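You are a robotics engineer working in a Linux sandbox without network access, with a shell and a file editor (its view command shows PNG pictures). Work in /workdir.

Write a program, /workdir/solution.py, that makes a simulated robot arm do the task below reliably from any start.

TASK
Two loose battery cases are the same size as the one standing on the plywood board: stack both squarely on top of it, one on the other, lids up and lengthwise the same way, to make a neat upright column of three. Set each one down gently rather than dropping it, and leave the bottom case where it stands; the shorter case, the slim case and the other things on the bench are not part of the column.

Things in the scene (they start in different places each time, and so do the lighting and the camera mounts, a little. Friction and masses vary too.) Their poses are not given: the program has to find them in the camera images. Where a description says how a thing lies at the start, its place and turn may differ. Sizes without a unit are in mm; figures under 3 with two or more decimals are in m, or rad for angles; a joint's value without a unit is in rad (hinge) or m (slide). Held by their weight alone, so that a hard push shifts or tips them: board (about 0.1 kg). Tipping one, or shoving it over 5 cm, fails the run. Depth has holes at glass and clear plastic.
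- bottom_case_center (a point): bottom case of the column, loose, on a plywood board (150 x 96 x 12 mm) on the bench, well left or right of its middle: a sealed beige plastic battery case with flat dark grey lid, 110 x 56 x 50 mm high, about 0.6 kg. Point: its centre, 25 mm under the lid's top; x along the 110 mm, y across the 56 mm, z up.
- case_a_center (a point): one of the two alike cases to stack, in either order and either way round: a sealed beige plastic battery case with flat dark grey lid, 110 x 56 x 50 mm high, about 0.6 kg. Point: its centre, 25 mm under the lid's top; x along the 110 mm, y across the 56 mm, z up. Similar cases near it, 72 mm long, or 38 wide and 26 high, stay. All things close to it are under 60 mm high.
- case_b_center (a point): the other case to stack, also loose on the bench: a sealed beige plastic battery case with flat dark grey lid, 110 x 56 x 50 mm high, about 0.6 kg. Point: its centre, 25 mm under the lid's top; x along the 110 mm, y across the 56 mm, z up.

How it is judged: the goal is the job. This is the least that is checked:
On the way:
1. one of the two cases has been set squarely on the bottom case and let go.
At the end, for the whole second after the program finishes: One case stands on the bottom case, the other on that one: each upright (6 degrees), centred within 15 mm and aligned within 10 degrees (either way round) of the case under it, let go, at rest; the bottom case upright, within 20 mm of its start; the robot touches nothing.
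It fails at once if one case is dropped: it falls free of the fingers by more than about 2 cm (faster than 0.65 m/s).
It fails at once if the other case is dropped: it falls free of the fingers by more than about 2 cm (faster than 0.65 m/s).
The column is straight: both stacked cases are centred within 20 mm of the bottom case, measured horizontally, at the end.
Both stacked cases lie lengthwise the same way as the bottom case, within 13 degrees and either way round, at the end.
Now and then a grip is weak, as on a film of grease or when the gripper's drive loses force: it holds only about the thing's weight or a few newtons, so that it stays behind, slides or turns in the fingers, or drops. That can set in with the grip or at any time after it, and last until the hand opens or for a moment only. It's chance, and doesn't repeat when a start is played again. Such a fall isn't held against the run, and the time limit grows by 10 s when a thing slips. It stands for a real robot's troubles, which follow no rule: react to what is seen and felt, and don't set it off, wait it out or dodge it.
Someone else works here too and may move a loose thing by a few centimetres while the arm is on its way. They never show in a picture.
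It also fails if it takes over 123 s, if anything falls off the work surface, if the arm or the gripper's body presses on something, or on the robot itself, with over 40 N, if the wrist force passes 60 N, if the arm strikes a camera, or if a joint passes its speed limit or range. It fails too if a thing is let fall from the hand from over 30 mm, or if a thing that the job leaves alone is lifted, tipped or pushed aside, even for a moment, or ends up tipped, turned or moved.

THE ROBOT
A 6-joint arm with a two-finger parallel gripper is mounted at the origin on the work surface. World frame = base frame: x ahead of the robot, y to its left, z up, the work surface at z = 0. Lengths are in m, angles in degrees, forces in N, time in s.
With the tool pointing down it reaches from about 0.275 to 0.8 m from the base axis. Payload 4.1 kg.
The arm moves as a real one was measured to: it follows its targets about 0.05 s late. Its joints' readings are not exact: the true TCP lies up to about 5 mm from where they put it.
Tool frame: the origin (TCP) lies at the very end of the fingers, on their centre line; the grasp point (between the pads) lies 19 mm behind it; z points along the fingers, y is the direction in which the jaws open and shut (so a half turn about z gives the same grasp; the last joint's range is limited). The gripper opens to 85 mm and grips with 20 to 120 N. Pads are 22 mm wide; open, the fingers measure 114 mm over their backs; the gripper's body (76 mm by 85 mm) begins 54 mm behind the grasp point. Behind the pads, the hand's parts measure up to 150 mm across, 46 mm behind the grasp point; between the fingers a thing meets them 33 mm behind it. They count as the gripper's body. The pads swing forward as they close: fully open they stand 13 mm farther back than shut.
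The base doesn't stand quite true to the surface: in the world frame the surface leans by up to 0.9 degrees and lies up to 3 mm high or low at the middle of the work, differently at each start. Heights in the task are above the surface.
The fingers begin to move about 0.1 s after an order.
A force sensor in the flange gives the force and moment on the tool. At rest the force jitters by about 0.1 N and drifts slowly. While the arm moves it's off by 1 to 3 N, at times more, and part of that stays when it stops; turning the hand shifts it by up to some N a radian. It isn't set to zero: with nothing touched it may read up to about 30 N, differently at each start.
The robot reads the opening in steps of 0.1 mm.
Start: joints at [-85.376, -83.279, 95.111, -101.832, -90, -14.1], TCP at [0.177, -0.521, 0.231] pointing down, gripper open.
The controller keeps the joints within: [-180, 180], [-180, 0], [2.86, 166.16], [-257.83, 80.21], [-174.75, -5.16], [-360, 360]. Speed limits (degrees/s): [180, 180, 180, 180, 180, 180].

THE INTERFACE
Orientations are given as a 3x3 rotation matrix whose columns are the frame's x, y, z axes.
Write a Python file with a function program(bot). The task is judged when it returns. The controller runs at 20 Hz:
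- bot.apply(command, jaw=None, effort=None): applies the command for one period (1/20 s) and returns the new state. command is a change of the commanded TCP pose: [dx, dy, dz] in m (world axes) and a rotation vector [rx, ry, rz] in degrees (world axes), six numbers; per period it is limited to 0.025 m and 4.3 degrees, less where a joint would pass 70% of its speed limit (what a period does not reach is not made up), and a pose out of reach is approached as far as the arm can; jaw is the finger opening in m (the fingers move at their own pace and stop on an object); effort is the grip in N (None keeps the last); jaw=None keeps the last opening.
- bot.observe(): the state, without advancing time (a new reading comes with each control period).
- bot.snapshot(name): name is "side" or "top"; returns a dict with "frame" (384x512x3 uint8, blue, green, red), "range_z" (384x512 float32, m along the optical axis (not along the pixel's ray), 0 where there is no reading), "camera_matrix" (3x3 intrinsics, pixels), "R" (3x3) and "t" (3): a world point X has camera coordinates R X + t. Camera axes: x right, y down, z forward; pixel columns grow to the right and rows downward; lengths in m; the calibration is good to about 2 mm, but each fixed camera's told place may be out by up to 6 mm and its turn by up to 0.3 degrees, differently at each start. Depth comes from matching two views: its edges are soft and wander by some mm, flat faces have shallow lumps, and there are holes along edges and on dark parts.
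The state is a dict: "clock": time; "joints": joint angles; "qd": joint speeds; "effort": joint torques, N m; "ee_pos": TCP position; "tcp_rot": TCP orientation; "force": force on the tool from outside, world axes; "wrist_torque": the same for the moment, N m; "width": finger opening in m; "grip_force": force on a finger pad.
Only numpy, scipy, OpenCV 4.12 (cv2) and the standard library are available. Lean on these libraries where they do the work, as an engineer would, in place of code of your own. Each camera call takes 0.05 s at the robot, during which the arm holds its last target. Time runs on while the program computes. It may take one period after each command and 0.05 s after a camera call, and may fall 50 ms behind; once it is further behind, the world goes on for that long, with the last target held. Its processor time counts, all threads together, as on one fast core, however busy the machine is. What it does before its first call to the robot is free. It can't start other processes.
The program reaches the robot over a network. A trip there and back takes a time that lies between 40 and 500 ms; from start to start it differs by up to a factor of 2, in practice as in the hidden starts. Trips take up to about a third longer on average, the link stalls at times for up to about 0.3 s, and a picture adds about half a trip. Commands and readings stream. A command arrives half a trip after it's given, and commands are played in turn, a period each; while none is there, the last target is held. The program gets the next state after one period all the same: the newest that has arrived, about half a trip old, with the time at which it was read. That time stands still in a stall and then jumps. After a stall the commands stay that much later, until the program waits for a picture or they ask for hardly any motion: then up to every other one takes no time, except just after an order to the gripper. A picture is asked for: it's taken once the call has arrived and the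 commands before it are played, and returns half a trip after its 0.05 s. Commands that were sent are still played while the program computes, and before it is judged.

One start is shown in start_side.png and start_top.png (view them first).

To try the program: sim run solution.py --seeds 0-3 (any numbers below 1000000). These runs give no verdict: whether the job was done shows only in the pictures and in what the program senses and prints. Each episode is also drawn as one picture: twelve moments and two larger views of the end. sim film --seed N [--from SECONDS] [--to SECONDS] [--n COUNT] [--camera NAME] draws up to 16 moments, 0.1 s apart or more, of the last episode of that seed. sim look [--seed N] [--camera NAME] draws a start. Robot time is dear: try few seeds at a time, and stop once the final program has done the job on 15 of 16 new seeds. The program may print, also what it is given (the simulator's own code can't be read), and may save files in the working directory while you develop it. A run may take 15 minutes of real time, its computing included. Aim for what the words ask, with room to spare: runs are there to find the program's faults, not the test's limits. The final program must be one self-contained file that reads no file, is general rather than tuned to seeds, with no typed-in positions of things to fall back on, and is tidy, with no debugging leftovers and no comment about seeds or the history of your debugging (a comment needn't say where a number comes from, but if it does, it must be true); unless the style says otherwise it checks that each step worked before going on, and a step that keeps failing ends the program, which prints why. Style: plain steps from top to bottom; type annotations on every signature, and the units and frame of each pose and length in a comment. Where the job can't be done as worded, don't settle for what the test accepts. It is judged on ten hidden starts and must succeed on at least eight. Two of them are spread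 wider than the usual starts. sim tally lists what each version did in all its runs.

View /workdir/start_side.png

View /workdir/start_top.png

```bash
cd /workdir; ls -la; sim --help; sim run --help; sim look --help; sim film --help; nproc; python3 -V
```

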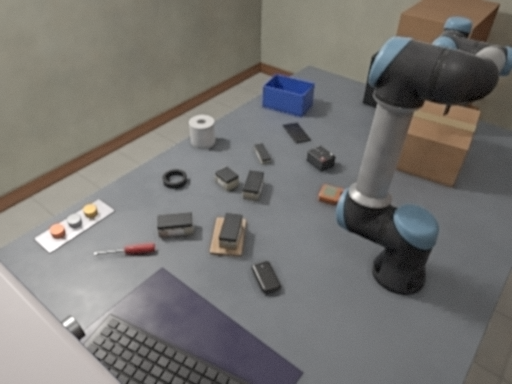

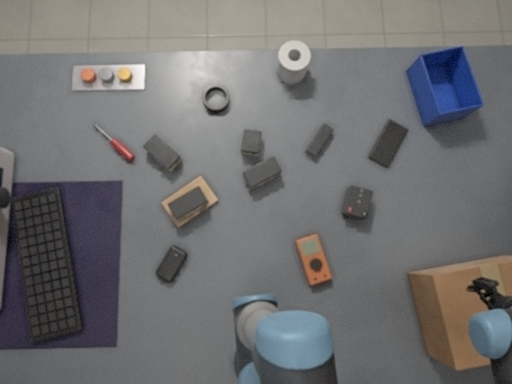

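```text
total 500
drwxr-xr-x  3 agent agent   4096 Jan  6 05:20 .
drwxr-xr-x 23 root  root    4096 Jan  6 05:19 ..
drwxr-xr-x  2 agent agent   4096 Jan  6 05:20 pics
-rw-r--r--  1 agent agent 243684 Jan  1  1970 start_side.png
-rw-r--r--  1 agent agent 251221 Jan  1  1970 start_top.png
usage: sim [-h] {run,look,film,tally} ...

positional arguments:
  {run,look,film,tally}

options:
  -h, --help            show this help message and exit
usage: sim run [-h] [--seeds SEEDS] [--film] program

positional arguments:
  program

options:
  -h, --help     show this help message and exit
  --seeds SEEDS
  --film
usage: sim look [-h] [--seed SEED] [--camera CAMERA]

options:
  -h, --help       show this help message and exit
  --seed SEED
  --camera CAMERA
usage: sim film [-h] [--seed SEED] [--from START] [--to STOP] [--n N]
                [--camera CAMERA]

options:
  -h, --help       show this help message and exit
  --seed SEED
  --from START
  --to STOP
  --n N
  --camera CAMERA
4
Python 3.13.15
```

```bash
cd /workdir; mkdir -p data; cat > cap.py <<'E'
import numpy as np, pickle, time, os
def program(bot):
    s=bot.observe(); print(s)
    out=[]
    for n in ("top","side","top","side"):
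        out.append((n,bot.snapshot(n))); print(n,bot.observe()["clock"])
    k=len(os.listdir("data"))
    pickle.dump(out,open(f"data/c{k}.pkl","wb"))
    print(k,out[0][1]["camera_matrix"],out[0][1]["R"],-out[0][1]["R"].T@out[0][1]["t"],out[1][1]["camera_matrix"],-out[1][1]["R"].T@out[1][1]["t"])
E
time sim run cap.py --seeds 0-3; ls data pics; sim tally
```

```text
seed 0: ran (3.08 s)
  peaks (forces smoothed over 0.04 s; joint_speed as a share of its limit): {'wrist_N': 0.01, 'joint_speed': 0.0}
  printed:
    {'clock': 0.0, 'joints': array([ -85.3771286 ,  -83.27941552,   95.11145236, -101.83155975,
            -90.00021046,  -14.10163725]), 'qd': array([ 0.01286524, -0.03260291, -0.07358039,  0.03963442, -0.07224534,
            0.00205277]), 'effort': array([-1.33358925e-01, -2.76913420e+01, -2.27245330e+01, -2.52924523e+00,
           -4.18575713e-03,  1.56409955e-03]), 'ee_pos': array([ 0.17655386, -0.52087039,  0.23130186]), 'tcp_rot': array([[ 3.21018137e-01, -9.47073047e-01, -4.33236851e-06],
           [-9.47073047e-01, -3.21018137e-01,  8.00365742e-06],
           [-8.97081708e-06,  1.53375025e-06, -1.00000000e+00]]), 'force': array([  7.93661225,  15.00974409, -25.12572848]), 'wrist_torque': array([ 0.5014244 , -0.03181238,  0.1408473 ]), 'grip_force': 0.0, 'width': 0.08536}
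    top 0.2667
    side 0.7167
    top 1.1917
    side 1.65
    1 [[388.47234722   0.         248.11266726]
     [  0.         388.47234722 188.68146754]
     [  0.           0.           1.        ]] [[-0.00729953 -0.99995181 -0.00656537]
     [-0.98381166  0.00835704 -0.17901057]
     [ 0.17905681  0.0051524  -0.98382525]] [ 0.30642198 -0.00199693  1.19276057] [[414.90184803   0.         252.59171999]
     [  0.         414.90184803 187.20049778]
     [  0.           0.           1.        ]] [-0.1563486   0.82798139  0.97495782]
seed 1: ran (4.33 s)
  peaks (forces smoothed over 0.04 s; joint_speed as a share of its limit): {'wrist_N': 0.03, 'joint_speed': 0.0}
  printed:
    {'clock': 0.0, 'joints': array([ -85.37644105,  -83.27941552,   95.11076481, -101.83224729,
            -90.00021046,  -14.10026216]), 'qd': array([ 0.00349771,  0.01969709, -0.04708025, -0.00118578,  0.09421351,
            0.03920067]), 'effort': array([ 3.60006806e-01, -2.80151933e+01, -2.26742189e+01, -2.51520801e+00,
            2.09753445e-02,  3.69467182e-03]), 'ee_pos': array([ 0.17656071, -0.52087577,  0.23130886]), 'tcp_rot': array([[ 3.21006772e-01, -9.47076899e-01, -2.39785397e-06],
           [-9.47076899e-01, -3.21006772e-01, -1.59182942e-05],
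           [ 1.43061213e-05,  7.38083234e-06, -1.00000000e+00]]), 'force': array([  2.16767102, -14.48349848,  -6.48371089]), 'wrist_torque': array([0.04711064, 0.00073902, 0.03531479]), 'grip_force': 0.0, 'width': 0.08536}
    top 0.5
    side 1.25
    top 2.05
    side 2.7667
    3 [[388.47234722   0.         248.11266726]
     [  0.         388.47234722 188.68146754]
     [  0.           0.           1.        ]] [[-1.98854570e-02 -9.99796404e-01 -3.42343838e-03]
     [-9.84306594e-01  2.01776555e-02 -1.75309417e-01]
     [ 1.75342802e-01 -1.16394910e-04 -9.84507434e-01]] [0.30367232 0.01953121 1.21364703] [[414.90184803   0.         252.59171999]
     [  0.         414.90184803 187.20049778]
     [  0.           0.           1.        ]] [-0.1448165   0.85122897  0.98702584]
seed 2: ran (3.16 s)
  peaks (forces smoothed over 0.04 s; joint_speed as a share of its limit): {'wrist_N': 0.03, 'joint_speed': 0.0}
  printed:
    {'clock': 0.0, 'joints': array([ -85.3757535 ,  -83.27941552,   95.11145236, -101.83155975,
            -90.00089801,  -14.09957461]), 'qd': array([-0.02884913, -0.03110655,  0.06924903, -0.00947114,  0.03682309,
           -0.04765068]), 'effort': array([-2.48962657e-01, -2.76274979e+01, -2.27358894e+01, -2.53238743e+00,
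           -8.82481310e-03, -2.89307444e-03]), 'ee_pos': array([ 0.17656309, -0.52086642,  0.23130186]), 'tcp_rot': array([[ 3.21006772e-01, -9.47076899e-01, -1.62934988e-05],
           [-9.47076899e-01, -3.21006772e-01,  7.03610461e-06],
           [-1.18940556e-05,  1.31725591e-05, -1.00000000e+00]]), 'force': array([ -0.59558523,  -5.37583227, -21.60859938]), 'wrist_torque': array([ 0.11506941, -0.32570316,  0.07986977]), 'grip_force': 0.0, 'width': 0.08536}
    top 0.325
    side 0.7833
    top 1.2417
    side 1.725
    0 [[388.47234722   0.         248.11266726]
     [  0.         388.47234722 188.68146754]
     [  0.           0.           1.        ]] [[ 0.01432741 -0.99974648  0.01736933]
     [-0.98251235 -0.01730138 -0.18539187]
     [ 0.18564538 -0.0144094  -0.98251115]] [0.29682781 0.02283468 1.21550964] [[414.90184803   0.         252.59171999]
     [  0.         414.90184803 187.20049778]
     [  0.           0.           1.        ]] [-0.16340629  0.84389856  1.00778923]
seed 3: ran (3.83 s)
  peaks (forces smoothed over 0.04 s; joint_speed as a share of its limit): {'wrist_N': 0.02, 'joint_speed': 0.0}
  printed:
    {'clock': 0.0, 'joints': array([ -85.37644105,  -83.27941552,   95.11076481, -101.83155975,
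            -89.99952291,  -14.10026216]), 'qd': array([-0.0344036 ,  0.01982184,  0.01397753,  0.03723254, -0.02901129,
           -0.01007806]), 'effort': array([-4.68703435e-01, -2.79048713e+01, -2.26938028e+01, -2.51616643e+00,
           -2.61371109e-02, -5.97424339e-04]), 'ee_pos': array([ 0.17656372, -0.52087224,  0.23130766]), 'tcp_rot': array([[ 3.21006772e-01, -9.47076899e-01,  8.59579055e-06],
           [-9.47076899e-01, -3.21006772e-01, -2.99003910e-06],
           [ 5.59110393e-06, -7.18105186e-06, -1.00000000e+00]]), 'force': array([7.13766618, 0.10064185, 0.91920084]), 'wrist_torque': array([-0.01713856, -0.0904454 ,  0.06680994]), 'grip_force': 0.0, 'width': 0.08536}
    top 0.4333
    side 1.0333
    top 1.7167
    side 2.3417
    2 [[388.47234722   0.         248.11266726]
     [  0.         388.47234722 188.68146754]
     [  0.           0.           1.        ]] [[ 0.02328632 -0.99967251 -0.01061188]
     [-0.98554942 -0.02117332 -0.16805958]
     [ 0.16777985  0.01437202 -0.98571972]] [0.29498186 0.01344624 1.21209286] [[414.90184803   0.         252.59171999]
     [  0.         414.90184803 187.20049778]
     [  0.           0.           1.        ]] [-0.19137198  0.85579447  0.95703323]
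4 run
data:
c0.pkl
c1.pkl
c2.pkl
c3.pkl

pics:
version 1, cap.py: 4 runs, on seeds 0-3; peak wrist force 0 N, highest fall 0 mm, largest shift of a thing to be left alone 0 mm
The program as it stands hasn't run.

real	0m4.843s
user	0m0.016s
sys	0m0.008s
```

```bash
cd /workdir; cat > viz.py <<'E'
import numpy as np, pickle, cv2, sys
def cloud(s):
    K=s["camera_matrix"]; z=s["range_z"]; v,u=np.indices(z.shape)
    P=np.stack([(u-K[0,2])/K[0,0]*z,(v-K[1,2])/K[1,1]*z,z],-1)
    return (P-s["t"])@s["R"]
for k in sys.argv[1:]:
    d=pickle.load(open(f"data/c{k}.pkl","rb"))
    rows=[]
    for n,s in d[:2]:
        P=cloud(s); h=np.clip((P[...,2]+0.015)/0.09,0,1)
        c=cv2.applyColorMap((h*255).astype(np.uint8),cv2.COLORMAP_TURBO); c[s["range_z"]==0]=0
        sl=np.s_[90:300,100:420] if n=="top" else np.s_[110:320,90:410]
        rows.append(np.hstack([cv2.resize(x[sl],None,fx=3,fy=3,interpolation=cv2.INTER_NEAREST) for x in (s["frame"],c)]))
    cv2.imwrite(f"pics/v{k}.png",np.vstack(rows))
E
python3 viz.py 0 1 2 3
```

View /workdir/pics/v1.png

View /workdir/pics/v3.png

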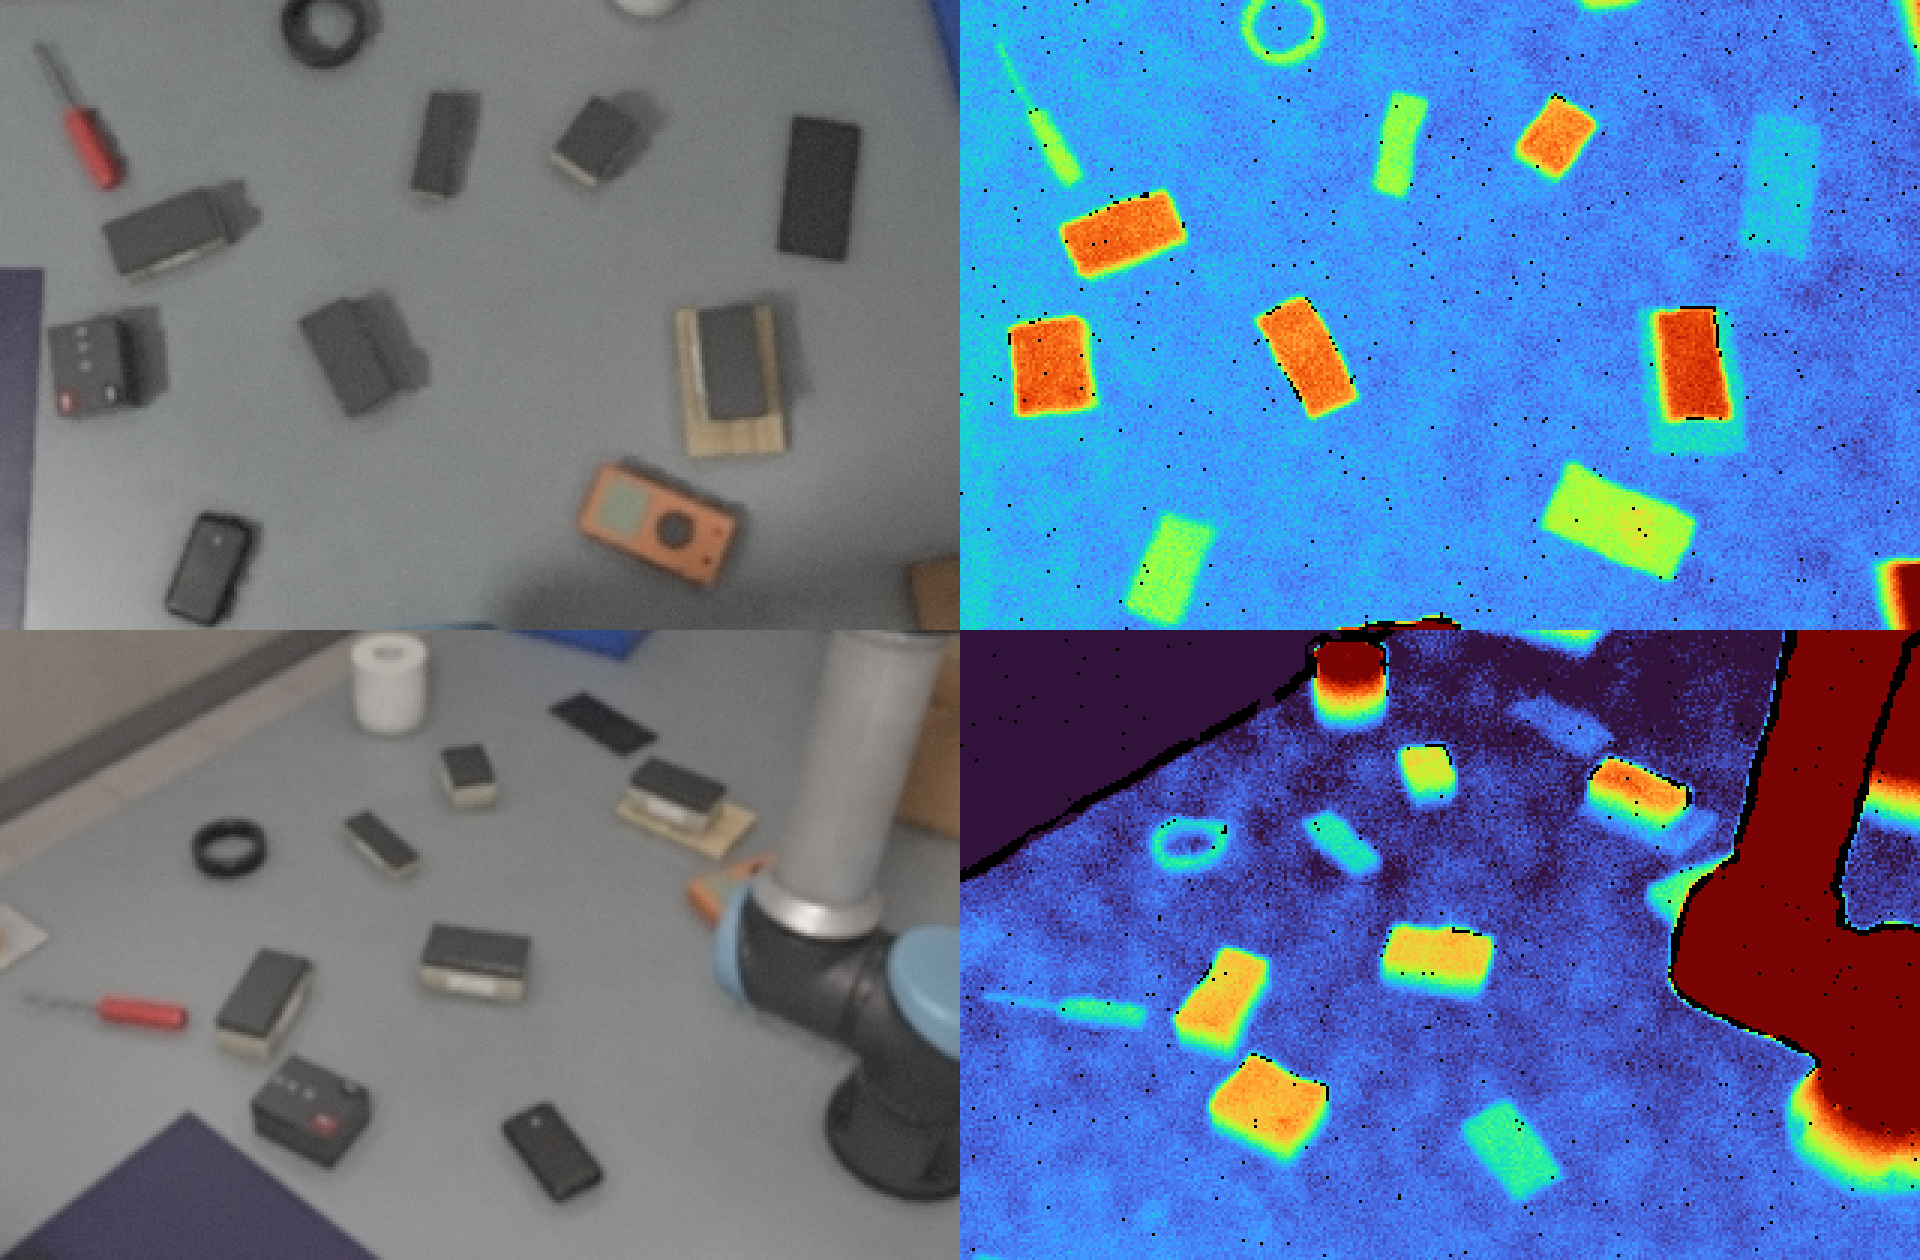

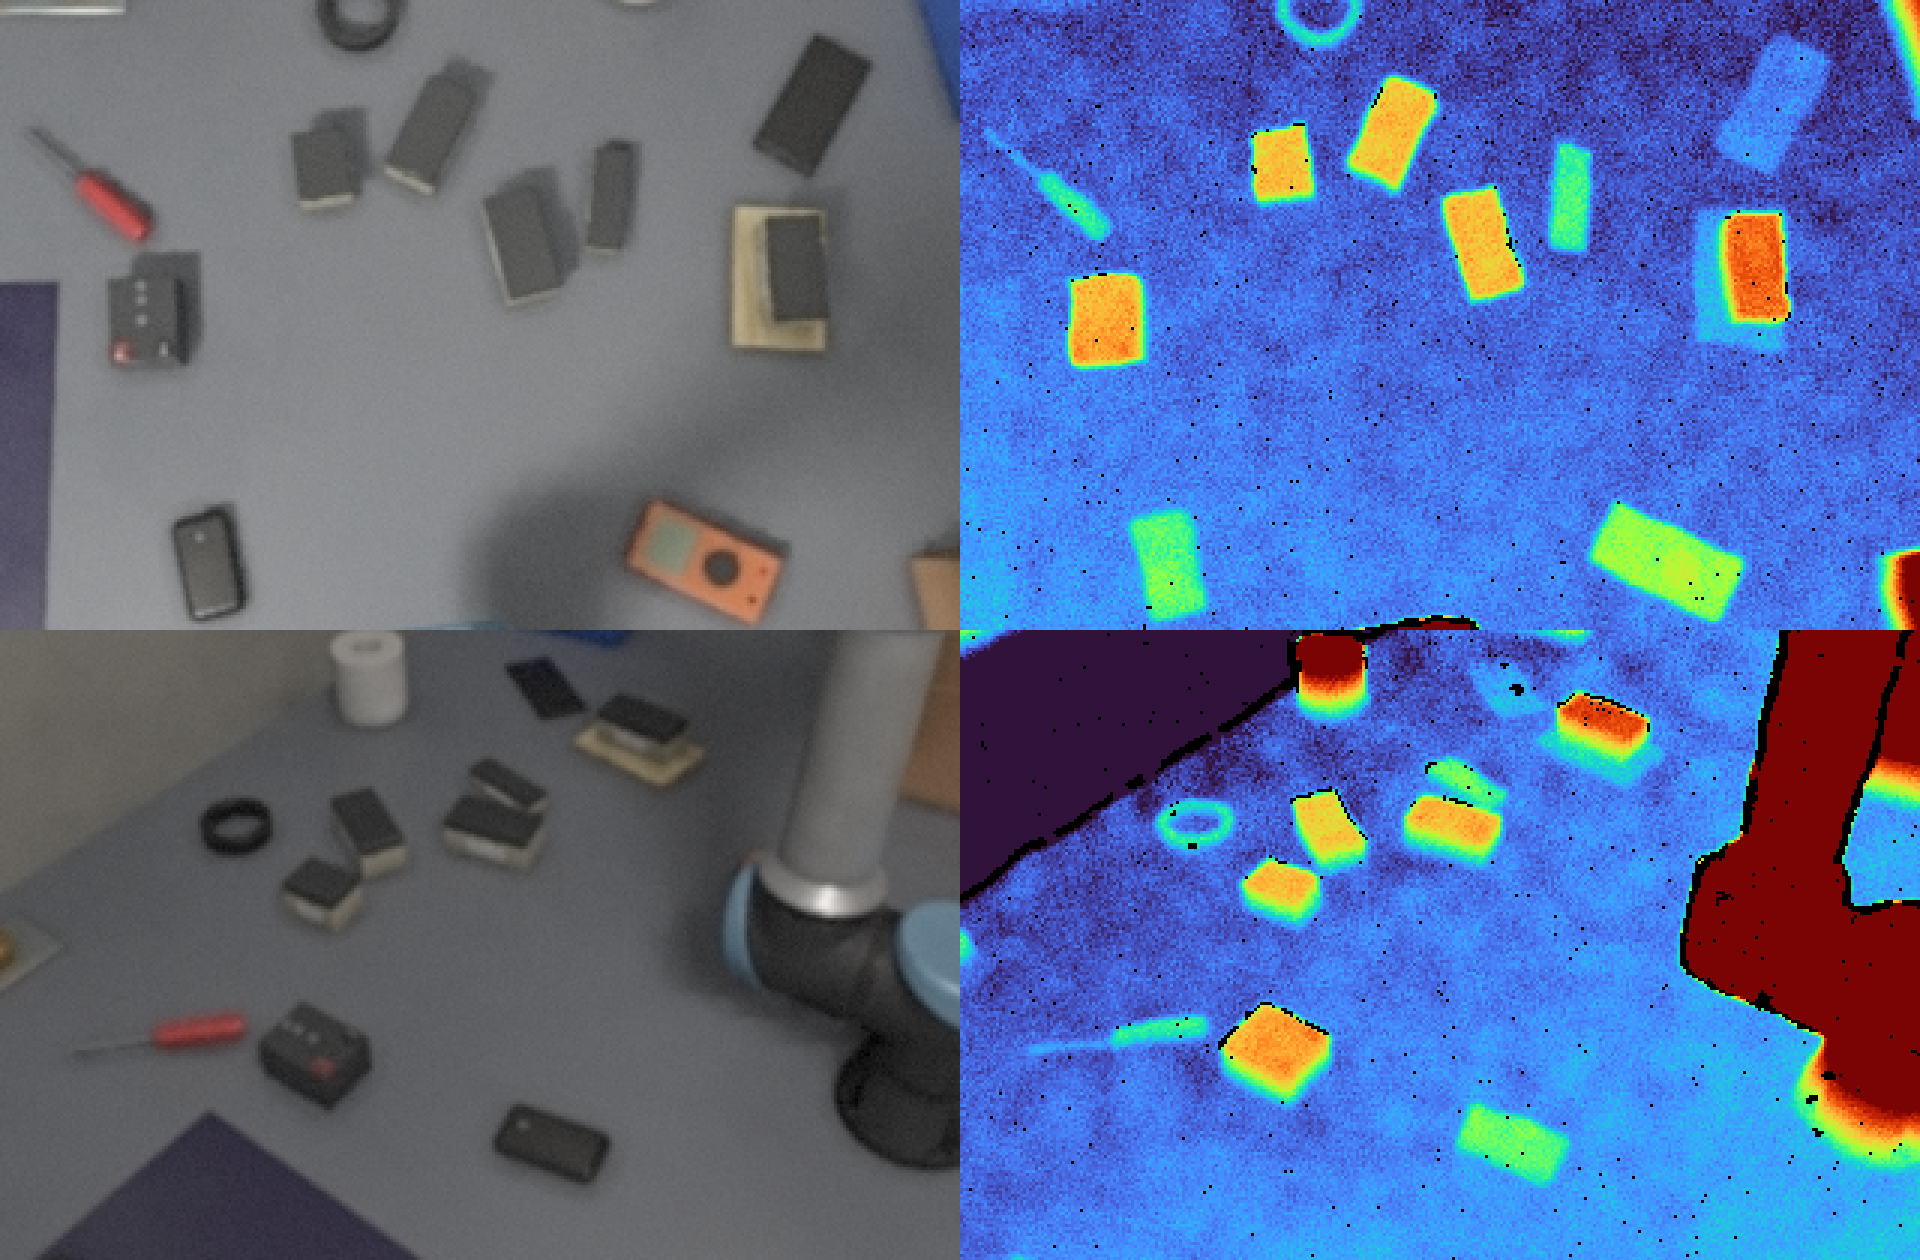

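```bash
cd /workdir; for s in 4 5 6 7 8 9 10 11 12 13 14 15; do sim look --seed $s --camera top; done; ls pics
cat > an1.py <<'E'
import numpy as np, pickle, cv2
from viz import cloud
for k in range(4):
    d=pickle.load(open(f"data/c{k}.pkl","rb"))
    ims=[]
    for i in (0,1):
        a,b=d[i][1],d[i+2][1]
        P=cloud(a); m=(a["range_z"]>0)&(abs(P[...,2])<0.02)&(P[...,0]>0.2)&(P[...,0]<0.8)&(abs(P[...,1])<0.45)
        A=np.c_[P[m][:,:2]-[.5,0],np.ones(m.sum())]; z=P[m][:,2]; w=np.ones(len(z),bool)
        for _ in range(6):
            c=np.linalg.lstsq(A[w],z[w],rcond=None)[0]; r=z-A@c; w=abs(r)<0.005
        print(k,d[i][0],np.degrees(c[:2]).round(2),round(c[2]*1e3,1),r[w].std())
        h=P[...,2]-(P[...,:2]-[.5,0])@c[:2]-c[2]
        df=a["range_z"]-b["range_z"]
        ims.append(np.hstack([cv2.applyColorMap((np.clip(x/0.02+.5,0,1)*255).astype(np.uint8),cv2.COLORMAP_TURBO) for x in (h,df)]))
    cv2.imwrite(f"pics/r{k}.png",cv2.resize(np.vstack(ims),None,fx=1.7,fy=1.7))
E
python3 an1.py
```

View /workdir/pics/r1.png

```text
picture: /workdir/pics/look_1.png
picture: /workdir/pics/look_2.png
picture: /workdir/pics/look_3.png
picture: /workdir/pics/look_4.png
picture: /workdir/pics/look_5.png
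picture: /workdir/pics/look_6.png
picture: /workdir/pics/look_7.png
picture: /workdir/pics/look_8.png
picture: /workdir/pics/look_9.png
picture: /workdir/pics/look_10.png
picture: /workdir/pics/look_11.png
picture: /workdir/pics/look_12.png
look_1.png
look_10.png
look_11.png
look_12.png
look_2.png
look_3.png
look_4.png
look_5.png
look_6.png
look_7.png
look_8.png
look_9.png
v0.png
v1.png
v2.png
v3.png
0 top [0.35 0.66] 2.8 0.0022889046873492756
0 side [0.33 0.72] -0.8 0.0023217545168381665
1 top [-0.06  0.54] 2.3 0.0022611206973683217
1 side [-0.27  0.69] -7.9 0.0022514915443400843
2 top [0.8  0.07] 3.0 0.0022907347485070766
2 side [0.86 0.06] -0.3 0.002307933129363257
3 top [-0.82  0.24] -3.9 0.0022973272970022553
3 side [-0.92 -0.03] -1.6 0.0022749652697630876
```

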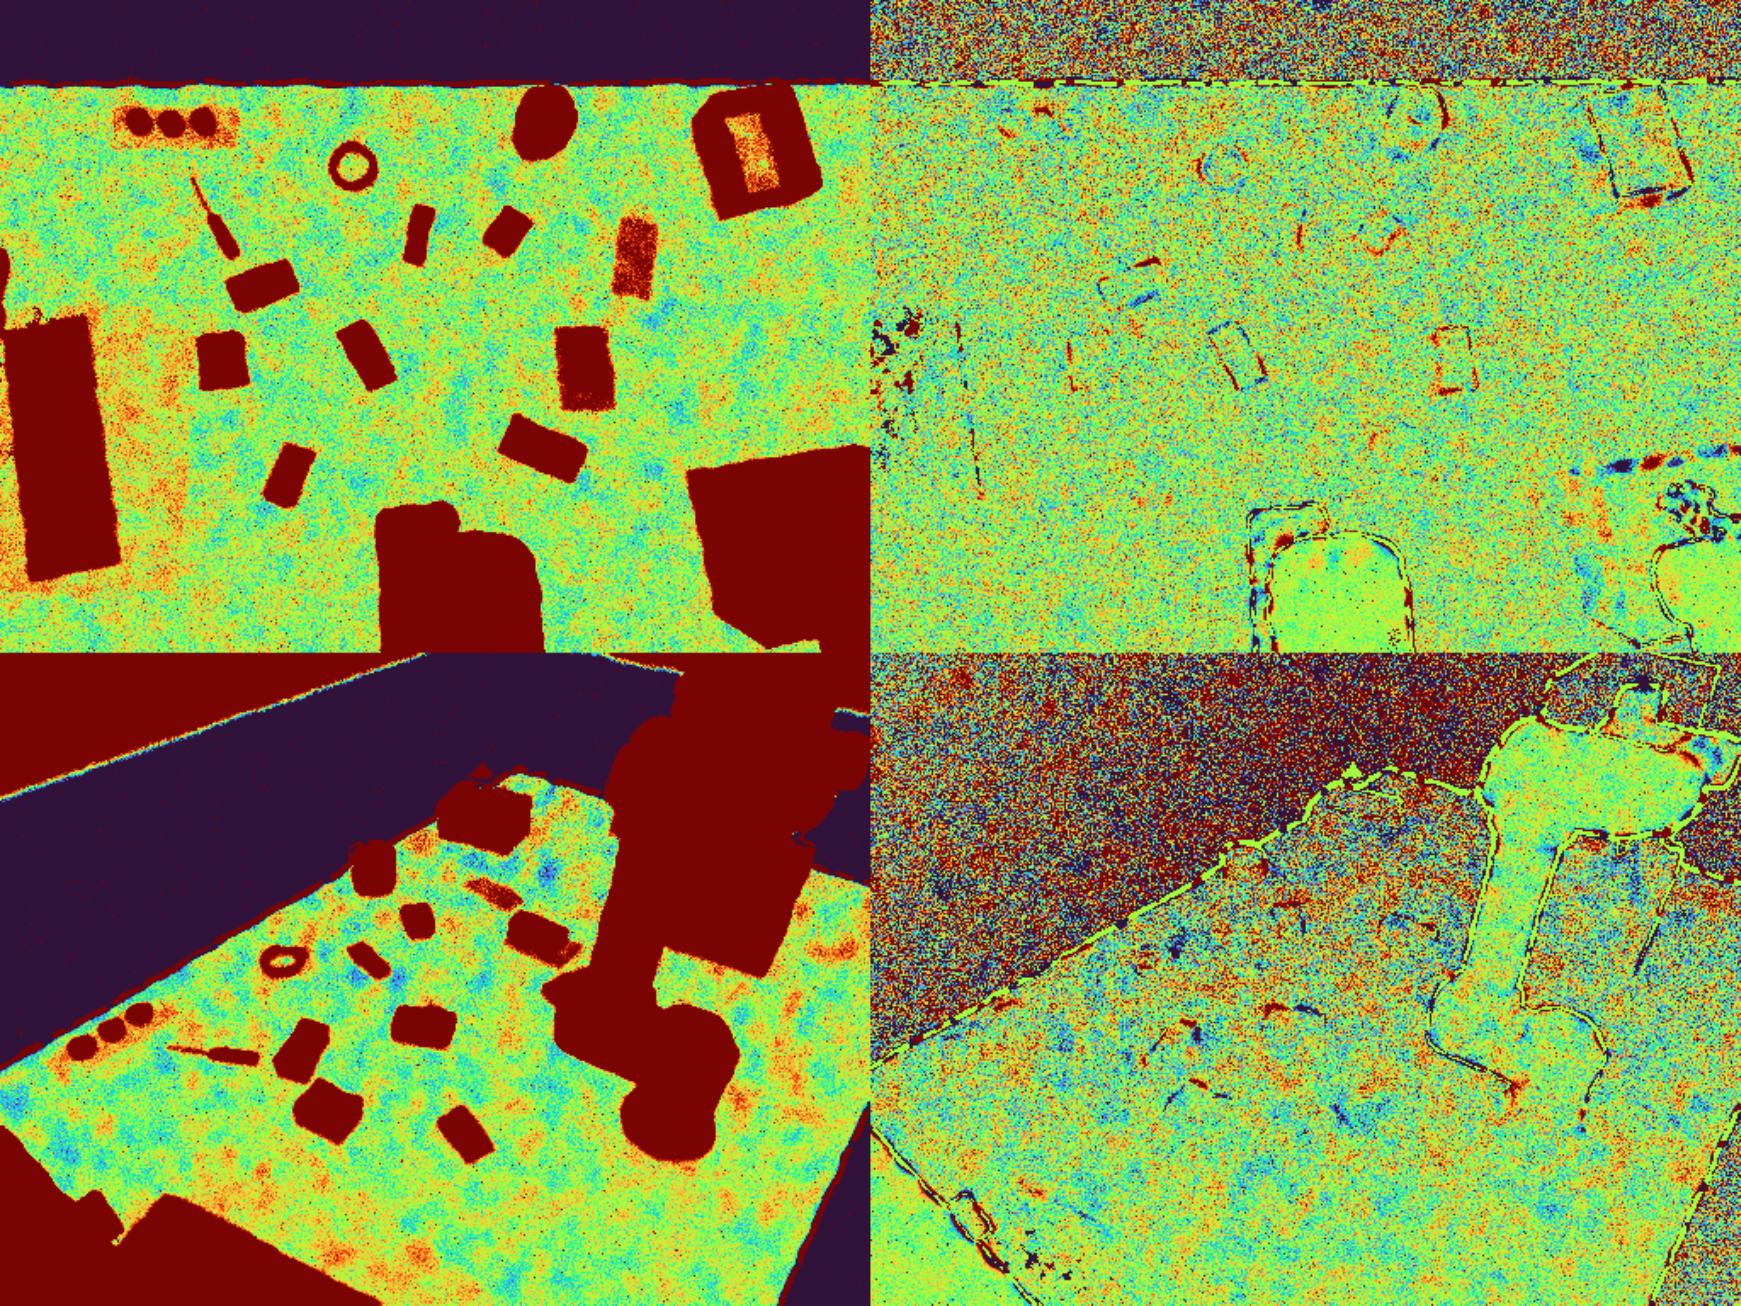

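```bash
cd /workdir; python3 -c "
import cv2,numpy as np
I=[cv2.imread(f'pics/look_{i}.png') for i in range(1,13)];print(I[0].shape)
I=[cv2.resize(cv2.resize(i,(512,384))[50:310,90:440],None,fx=1.45,fy=1.45) for i in I]
cv2.imwrite('pics/m.png',np.vstack([np.hstack(I[4*r:4*r+4]) for r in range(3)]))"
```

View /workdir/pics/m.png

```text
(384, 512, 3)
```

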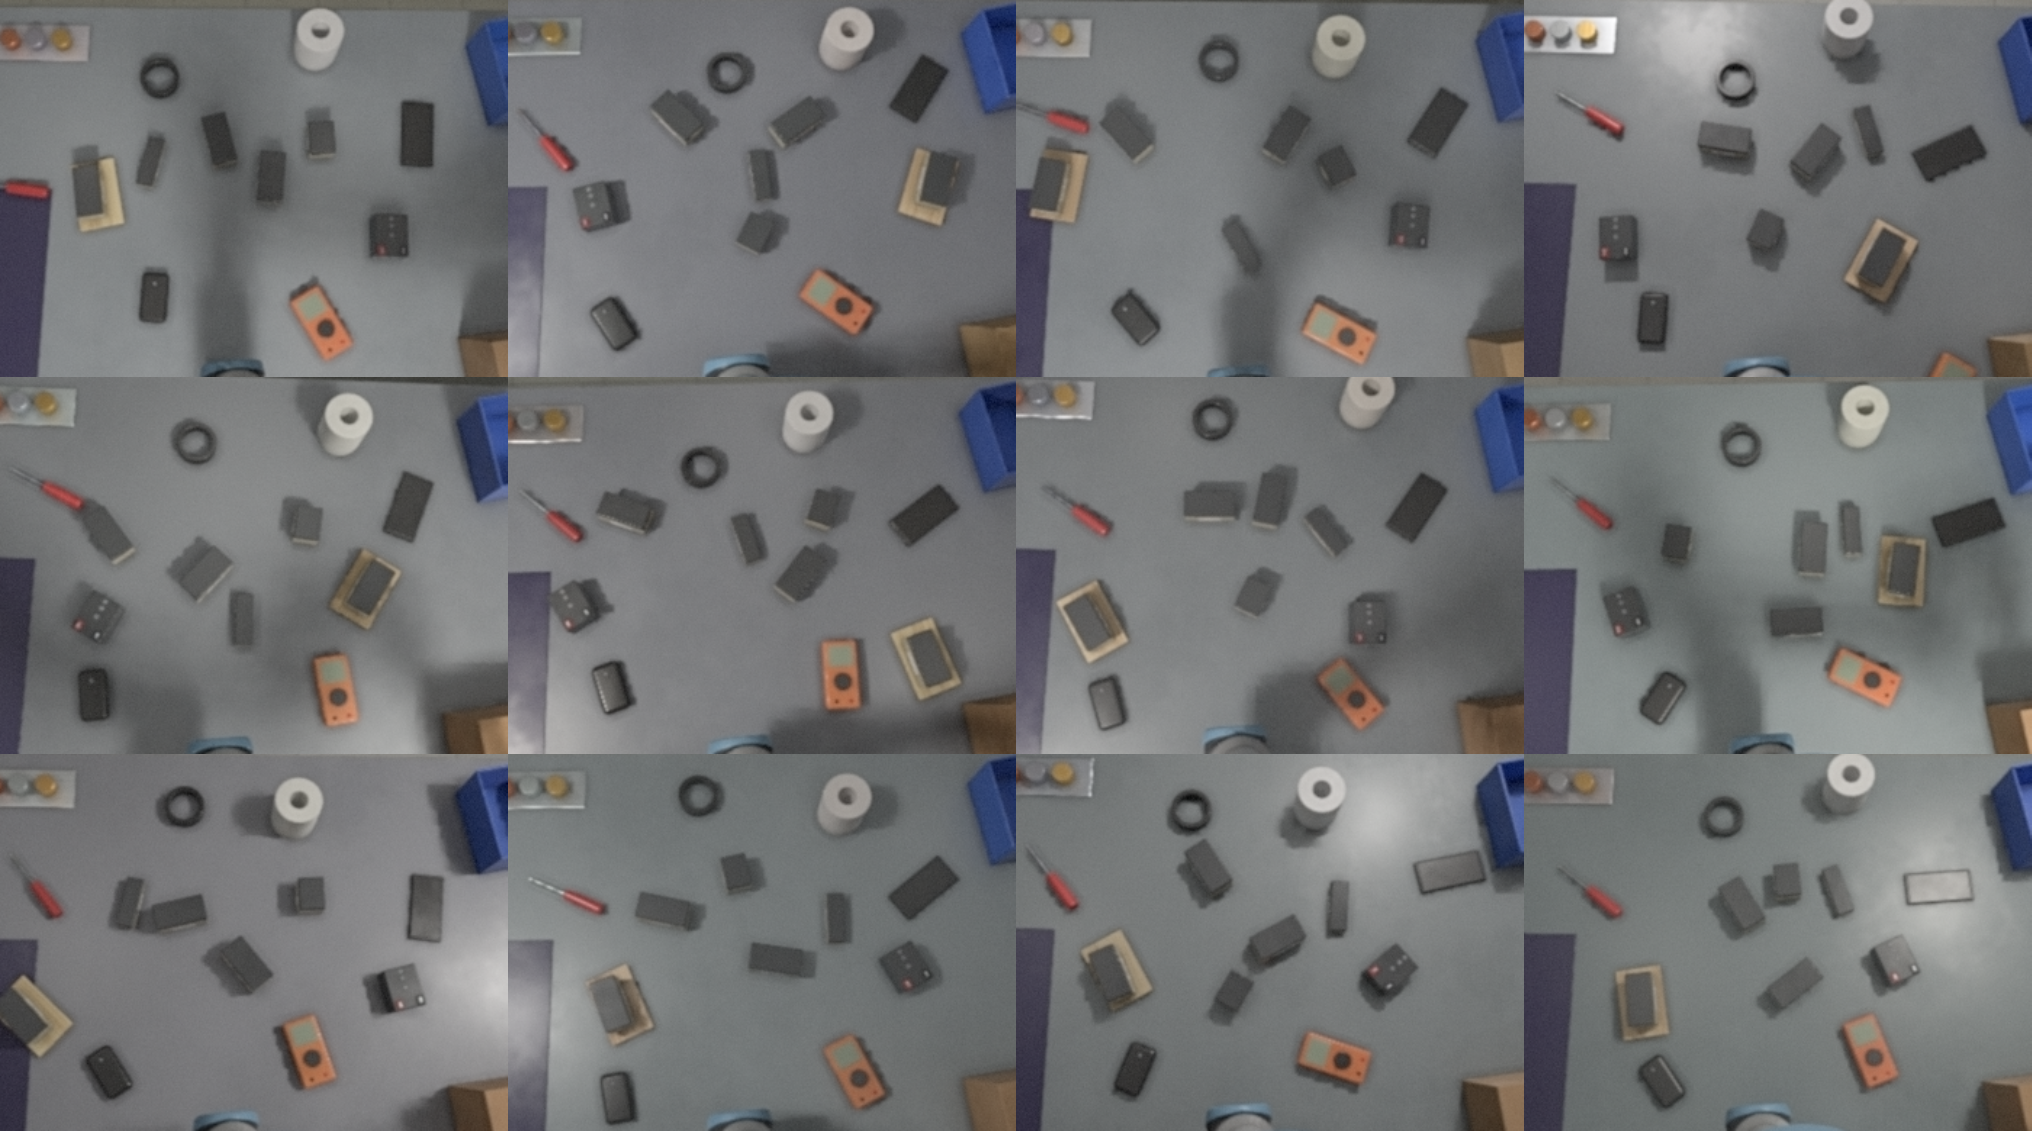

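```bash
cd /workdir; cat > cap2.py <<'E'
import numpy as np, pickle, os
from scipy.spatial.transform import Rotation as Rot
def down(yaw):
    c,s=np.cos(np.radians(yaw)),np.sin(np.radians(yaw))
    return np.array([[c,s,0],[s,-c,0],[0,0,-1.]])
def program(bot):
    s=bot.observe(); cur=[s["ee_pos"].copy(),s["tcp_rot"].copy()]
    out=[]; log=[]
    def snap():
        a=[bot.snapshot(n) for n in ("top","side")]
        out.append((bot.observe(),a))
    def go(p,R):
        d=np.array(p)-cur[0]; r=Rot.from_matrix(R@cur[1].T).as_rotvec(degrees=True)
        n=int(max(np.linalg.norm(d)/0.012,np.linalg.norm(r)/2.2,6))
        u=np.linspace(0,1,n+1); w=np.diff(u*u*(3-2*u))
        for k in w: log.append(bot.apply(np.r_[d*k,r*k]))
        for _ in range(12): log.append(bot.apply(np.zeros(6)))
        cur[:]=[np.array(p),R]; s=log[-1]; print(s["clock"],(s["ee_pos"]-p).round(4),s["joints"].round(),s["force"].round(1),s["wrist_torque"].round(3))
    snap()
    for p,y in (((.45,-.3,.23),-71),((.5,-.05,.16),-45),((.5,-.05,.16),45),((.5,.25,.16),45)):
        go(p,down(y)); snap()
    pickle.dump((out,log),open(f"data/h{int(abs(out[0][1][0]['t'][0])*1e5)}.pkl","wb"))
E
sim run cap2.py --seeds 0-2; ls data
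cat > viz2.py <<'E'
import numpy as np,pickle,cv2,glob
out,log=pickle.load(open(sorted(glob.glob("data/h*"))[0],"rb"))
rows=[]
for st,(top,side) in out[1:]:
    row=[]
    for s in (top,side):
        q=s["camera_matrix"]@(s["R"]@(st["ee_pos"]+[0,0,.1])+s["t"]); u,v=q[:2]/q[2]
        z=s["range_z"]; c=cv2.applyColorMap((np.clip((z-q[2])/.3+.5,0,1)*255).astype(np.uint8),cv2.COLORMAP_TURBO); c[z==0]=0
        for im in (s["frame"],c): row.append(cv2.resize(cv2.getRectSubPix(im,(160,160),(float(round(u))+.5,float(round(v))+.5)),None,fx=3,fy=3,interpolation=0))
    rows.append(np.hstack(row))
cv2.imwrite("pics/h.png",np.vstack(rows))
E
python3 viz2.py
```

View /workdir/pics/h.png

```text
seed 0: ran (14.0 s)
  peaks (forces smoothed over 0.04 s; joint_speed as a share of its limit): {'wrist_N': 5.3, 'joint_speed': 0.37}
  printed:
    2.8 [0. 0. 0.] [ -48.  -84.   97. -102.  -90.   23.] [  7.9  14.8 -25.5] [ 0.501 -0.016  0.119]
    5.4 [0. 0. 0.] [ -21.  -87.  110. -113.  -90.   24.] [  3.6  14.7 -25.4] [0.389 0.084 0.102]
    8.9083 [ 0. -0.  0.] [ -21.  -87.  110. -113.  -90.  -66.] [ -1.7   4.6 -25.3] [-0.052 -0.055 -0.019]
    11.675 [-0.  0. -0.] [  13.  -79.  101. -112.  -90.  -32.] [ -1.6   4.6 -25.4] [-0.05  -0.075 -0.01 ]
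seed 1: ran (17.04 s)
  peaks (forces smoothed over 0.04 s; joint_speed as a share of its limit): {'wrist_N': 2.37, 'joint_speed': 0.37}
  printed:
    3.3417 [ 0.0001  0.0002 -0.    ] [ -48.  -84.   97. -102.  -90.   23.] [  2.  -14.2  -6.8] [ 0.045 -0.022  0.015]
    6.55 [ 0.      0.0002 -0.0001] [ -21.  -87.  110. -113.  -90.   24.] [  4.7 -12.4  -6.5] [ 0.054  0.032 -0.026]
    10.6417 [-0.  0. -0.] [ -21.  -87.  110. -113.  -90.  -66.] [ 1.8 -5.4 -6.8] [-0.082  0.092 -0.099]
    14.0333 [-0.0001  0.0003 -0.    ] [  13.  -79.  101. -112.  -90.  -32.] [ 1.8 -4.9 -6.4] [-0.043  0.092 -0.092]
seed 2: ran (14.12 s)
  peaks (forces smoothed over 0.04 s; joint_speed as a share of its limit): {'wrist_N': 2.88, 'joint_speed': 0.37}
  printed:
    2.8333 [ 0.  0. -0.] [ -48.  -84.   97. -102.  -90.   23.] [ -0.7  -5.6 -21.6] [ 0.127 -0.337  0.078]
    5.4417 [0. 0. 0.] [ -21.  -87.  110. -113.  -90.   24.] [ -0.9  -4.9 -21. ] [ 0.242 -0.262  0.059]
    8.9083 [ 0. -0.  0.] [ -21.  -87.  110. -113.  -90.  -66.] [ -2.4  -3.3 -21.7] [ 0.306  0.201 -0.072]
    11.7083 [-0.  0. -0.] [  13.  -79.  101. -112.  -90.  -32.] [ -2.   -3.4 -21.8] [ 0.3    0.177 -0.067]
seed 0 drawn, picture: /workdir/pics/film_7_0.png
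seed 1 drawn, picture: /workdir/pics/film_7_1.png
seed 2 drawn, picture: /workdir/pics/film_7_2.png
3 run
c0.pkl
c1.pkl
c2.pkl
c3.pkl
h253.pkl
h2972.pkl
h807.pkl
```

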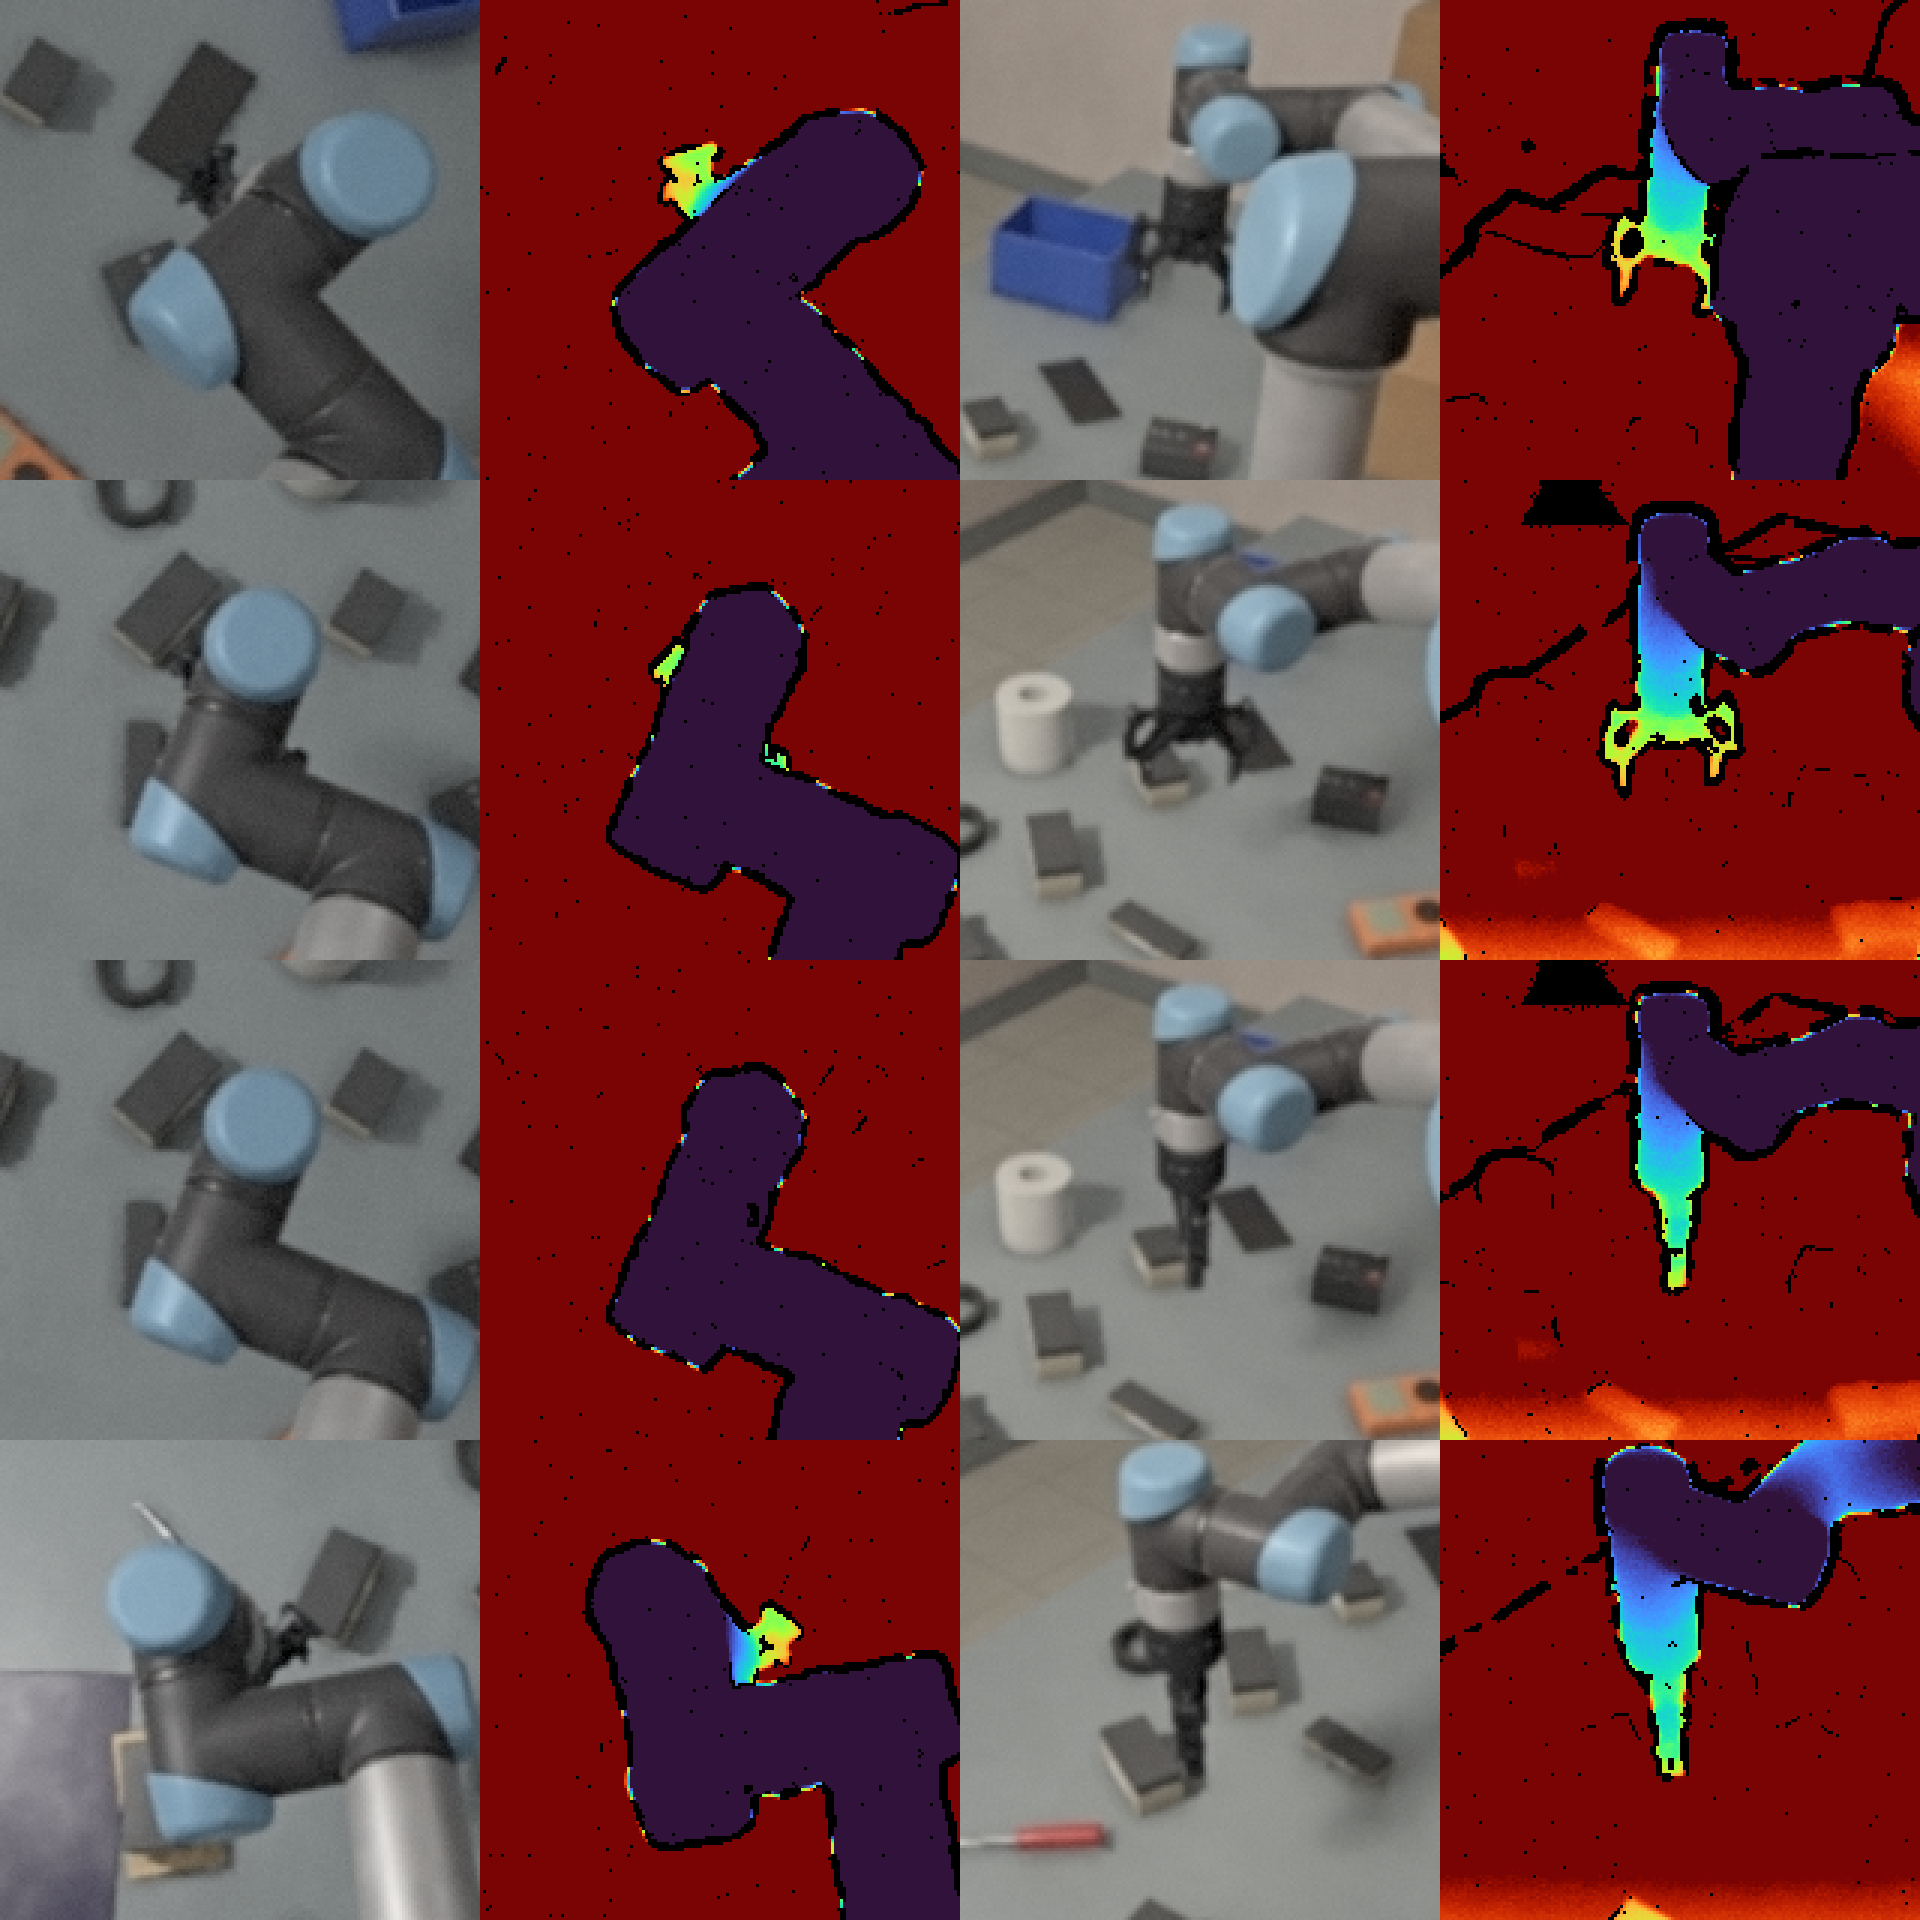

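```bash
cd /workdir; cat > an2.py <<'E'
import numpy as np,pickle,cv2,glob,sys
sys.argv=sys.argv[:1]
from viz import cloud
import matplotlib; matplotlib.use("Agg"); import matplotlib.pyplot as plt
fig,ax=plt.subplots(2,4,figsize=(20,11))
out,log=pickle.load(open(sorted(glob.glob("data/h*"))[0],"rb"))
for i,(st,(top,side)) in enumerate(out[1:]):
    for s,c in ((top,'r'),(side,'b')):
        P=cloud(s)[s["range_z"]>0]-st["ee_pos"]; r=np.hypot(P[:,0],P[:,1]); m=(r<.07)&(P[:,2]>-.02)
        ax[0,i].plot(r[m],P[m,2],c+'.',ms=2)
    m&=(P[:,2]>.12)&(P[:,2]<.2); ax[1,i].scatter(P[m,0],P[m,1],c=P[m,2],s=4); ax[1,i].axis('equal'); ax[0,i].grid()
plt.tight_layout();plt.savefig("pics/a.png",dpi=80)
E
python3 an2.py
```

```text
Traceback (most recent call last):
  File "/workdir/an2.py", line 4, in <module>
    import matplotlib; matplotlib.use("Agg"); import matplotlib.pyplot as plt
    ^^^^^^^^^^^^^^^^^
ModuleNotFoundError: No module named 'matplotlib'
```

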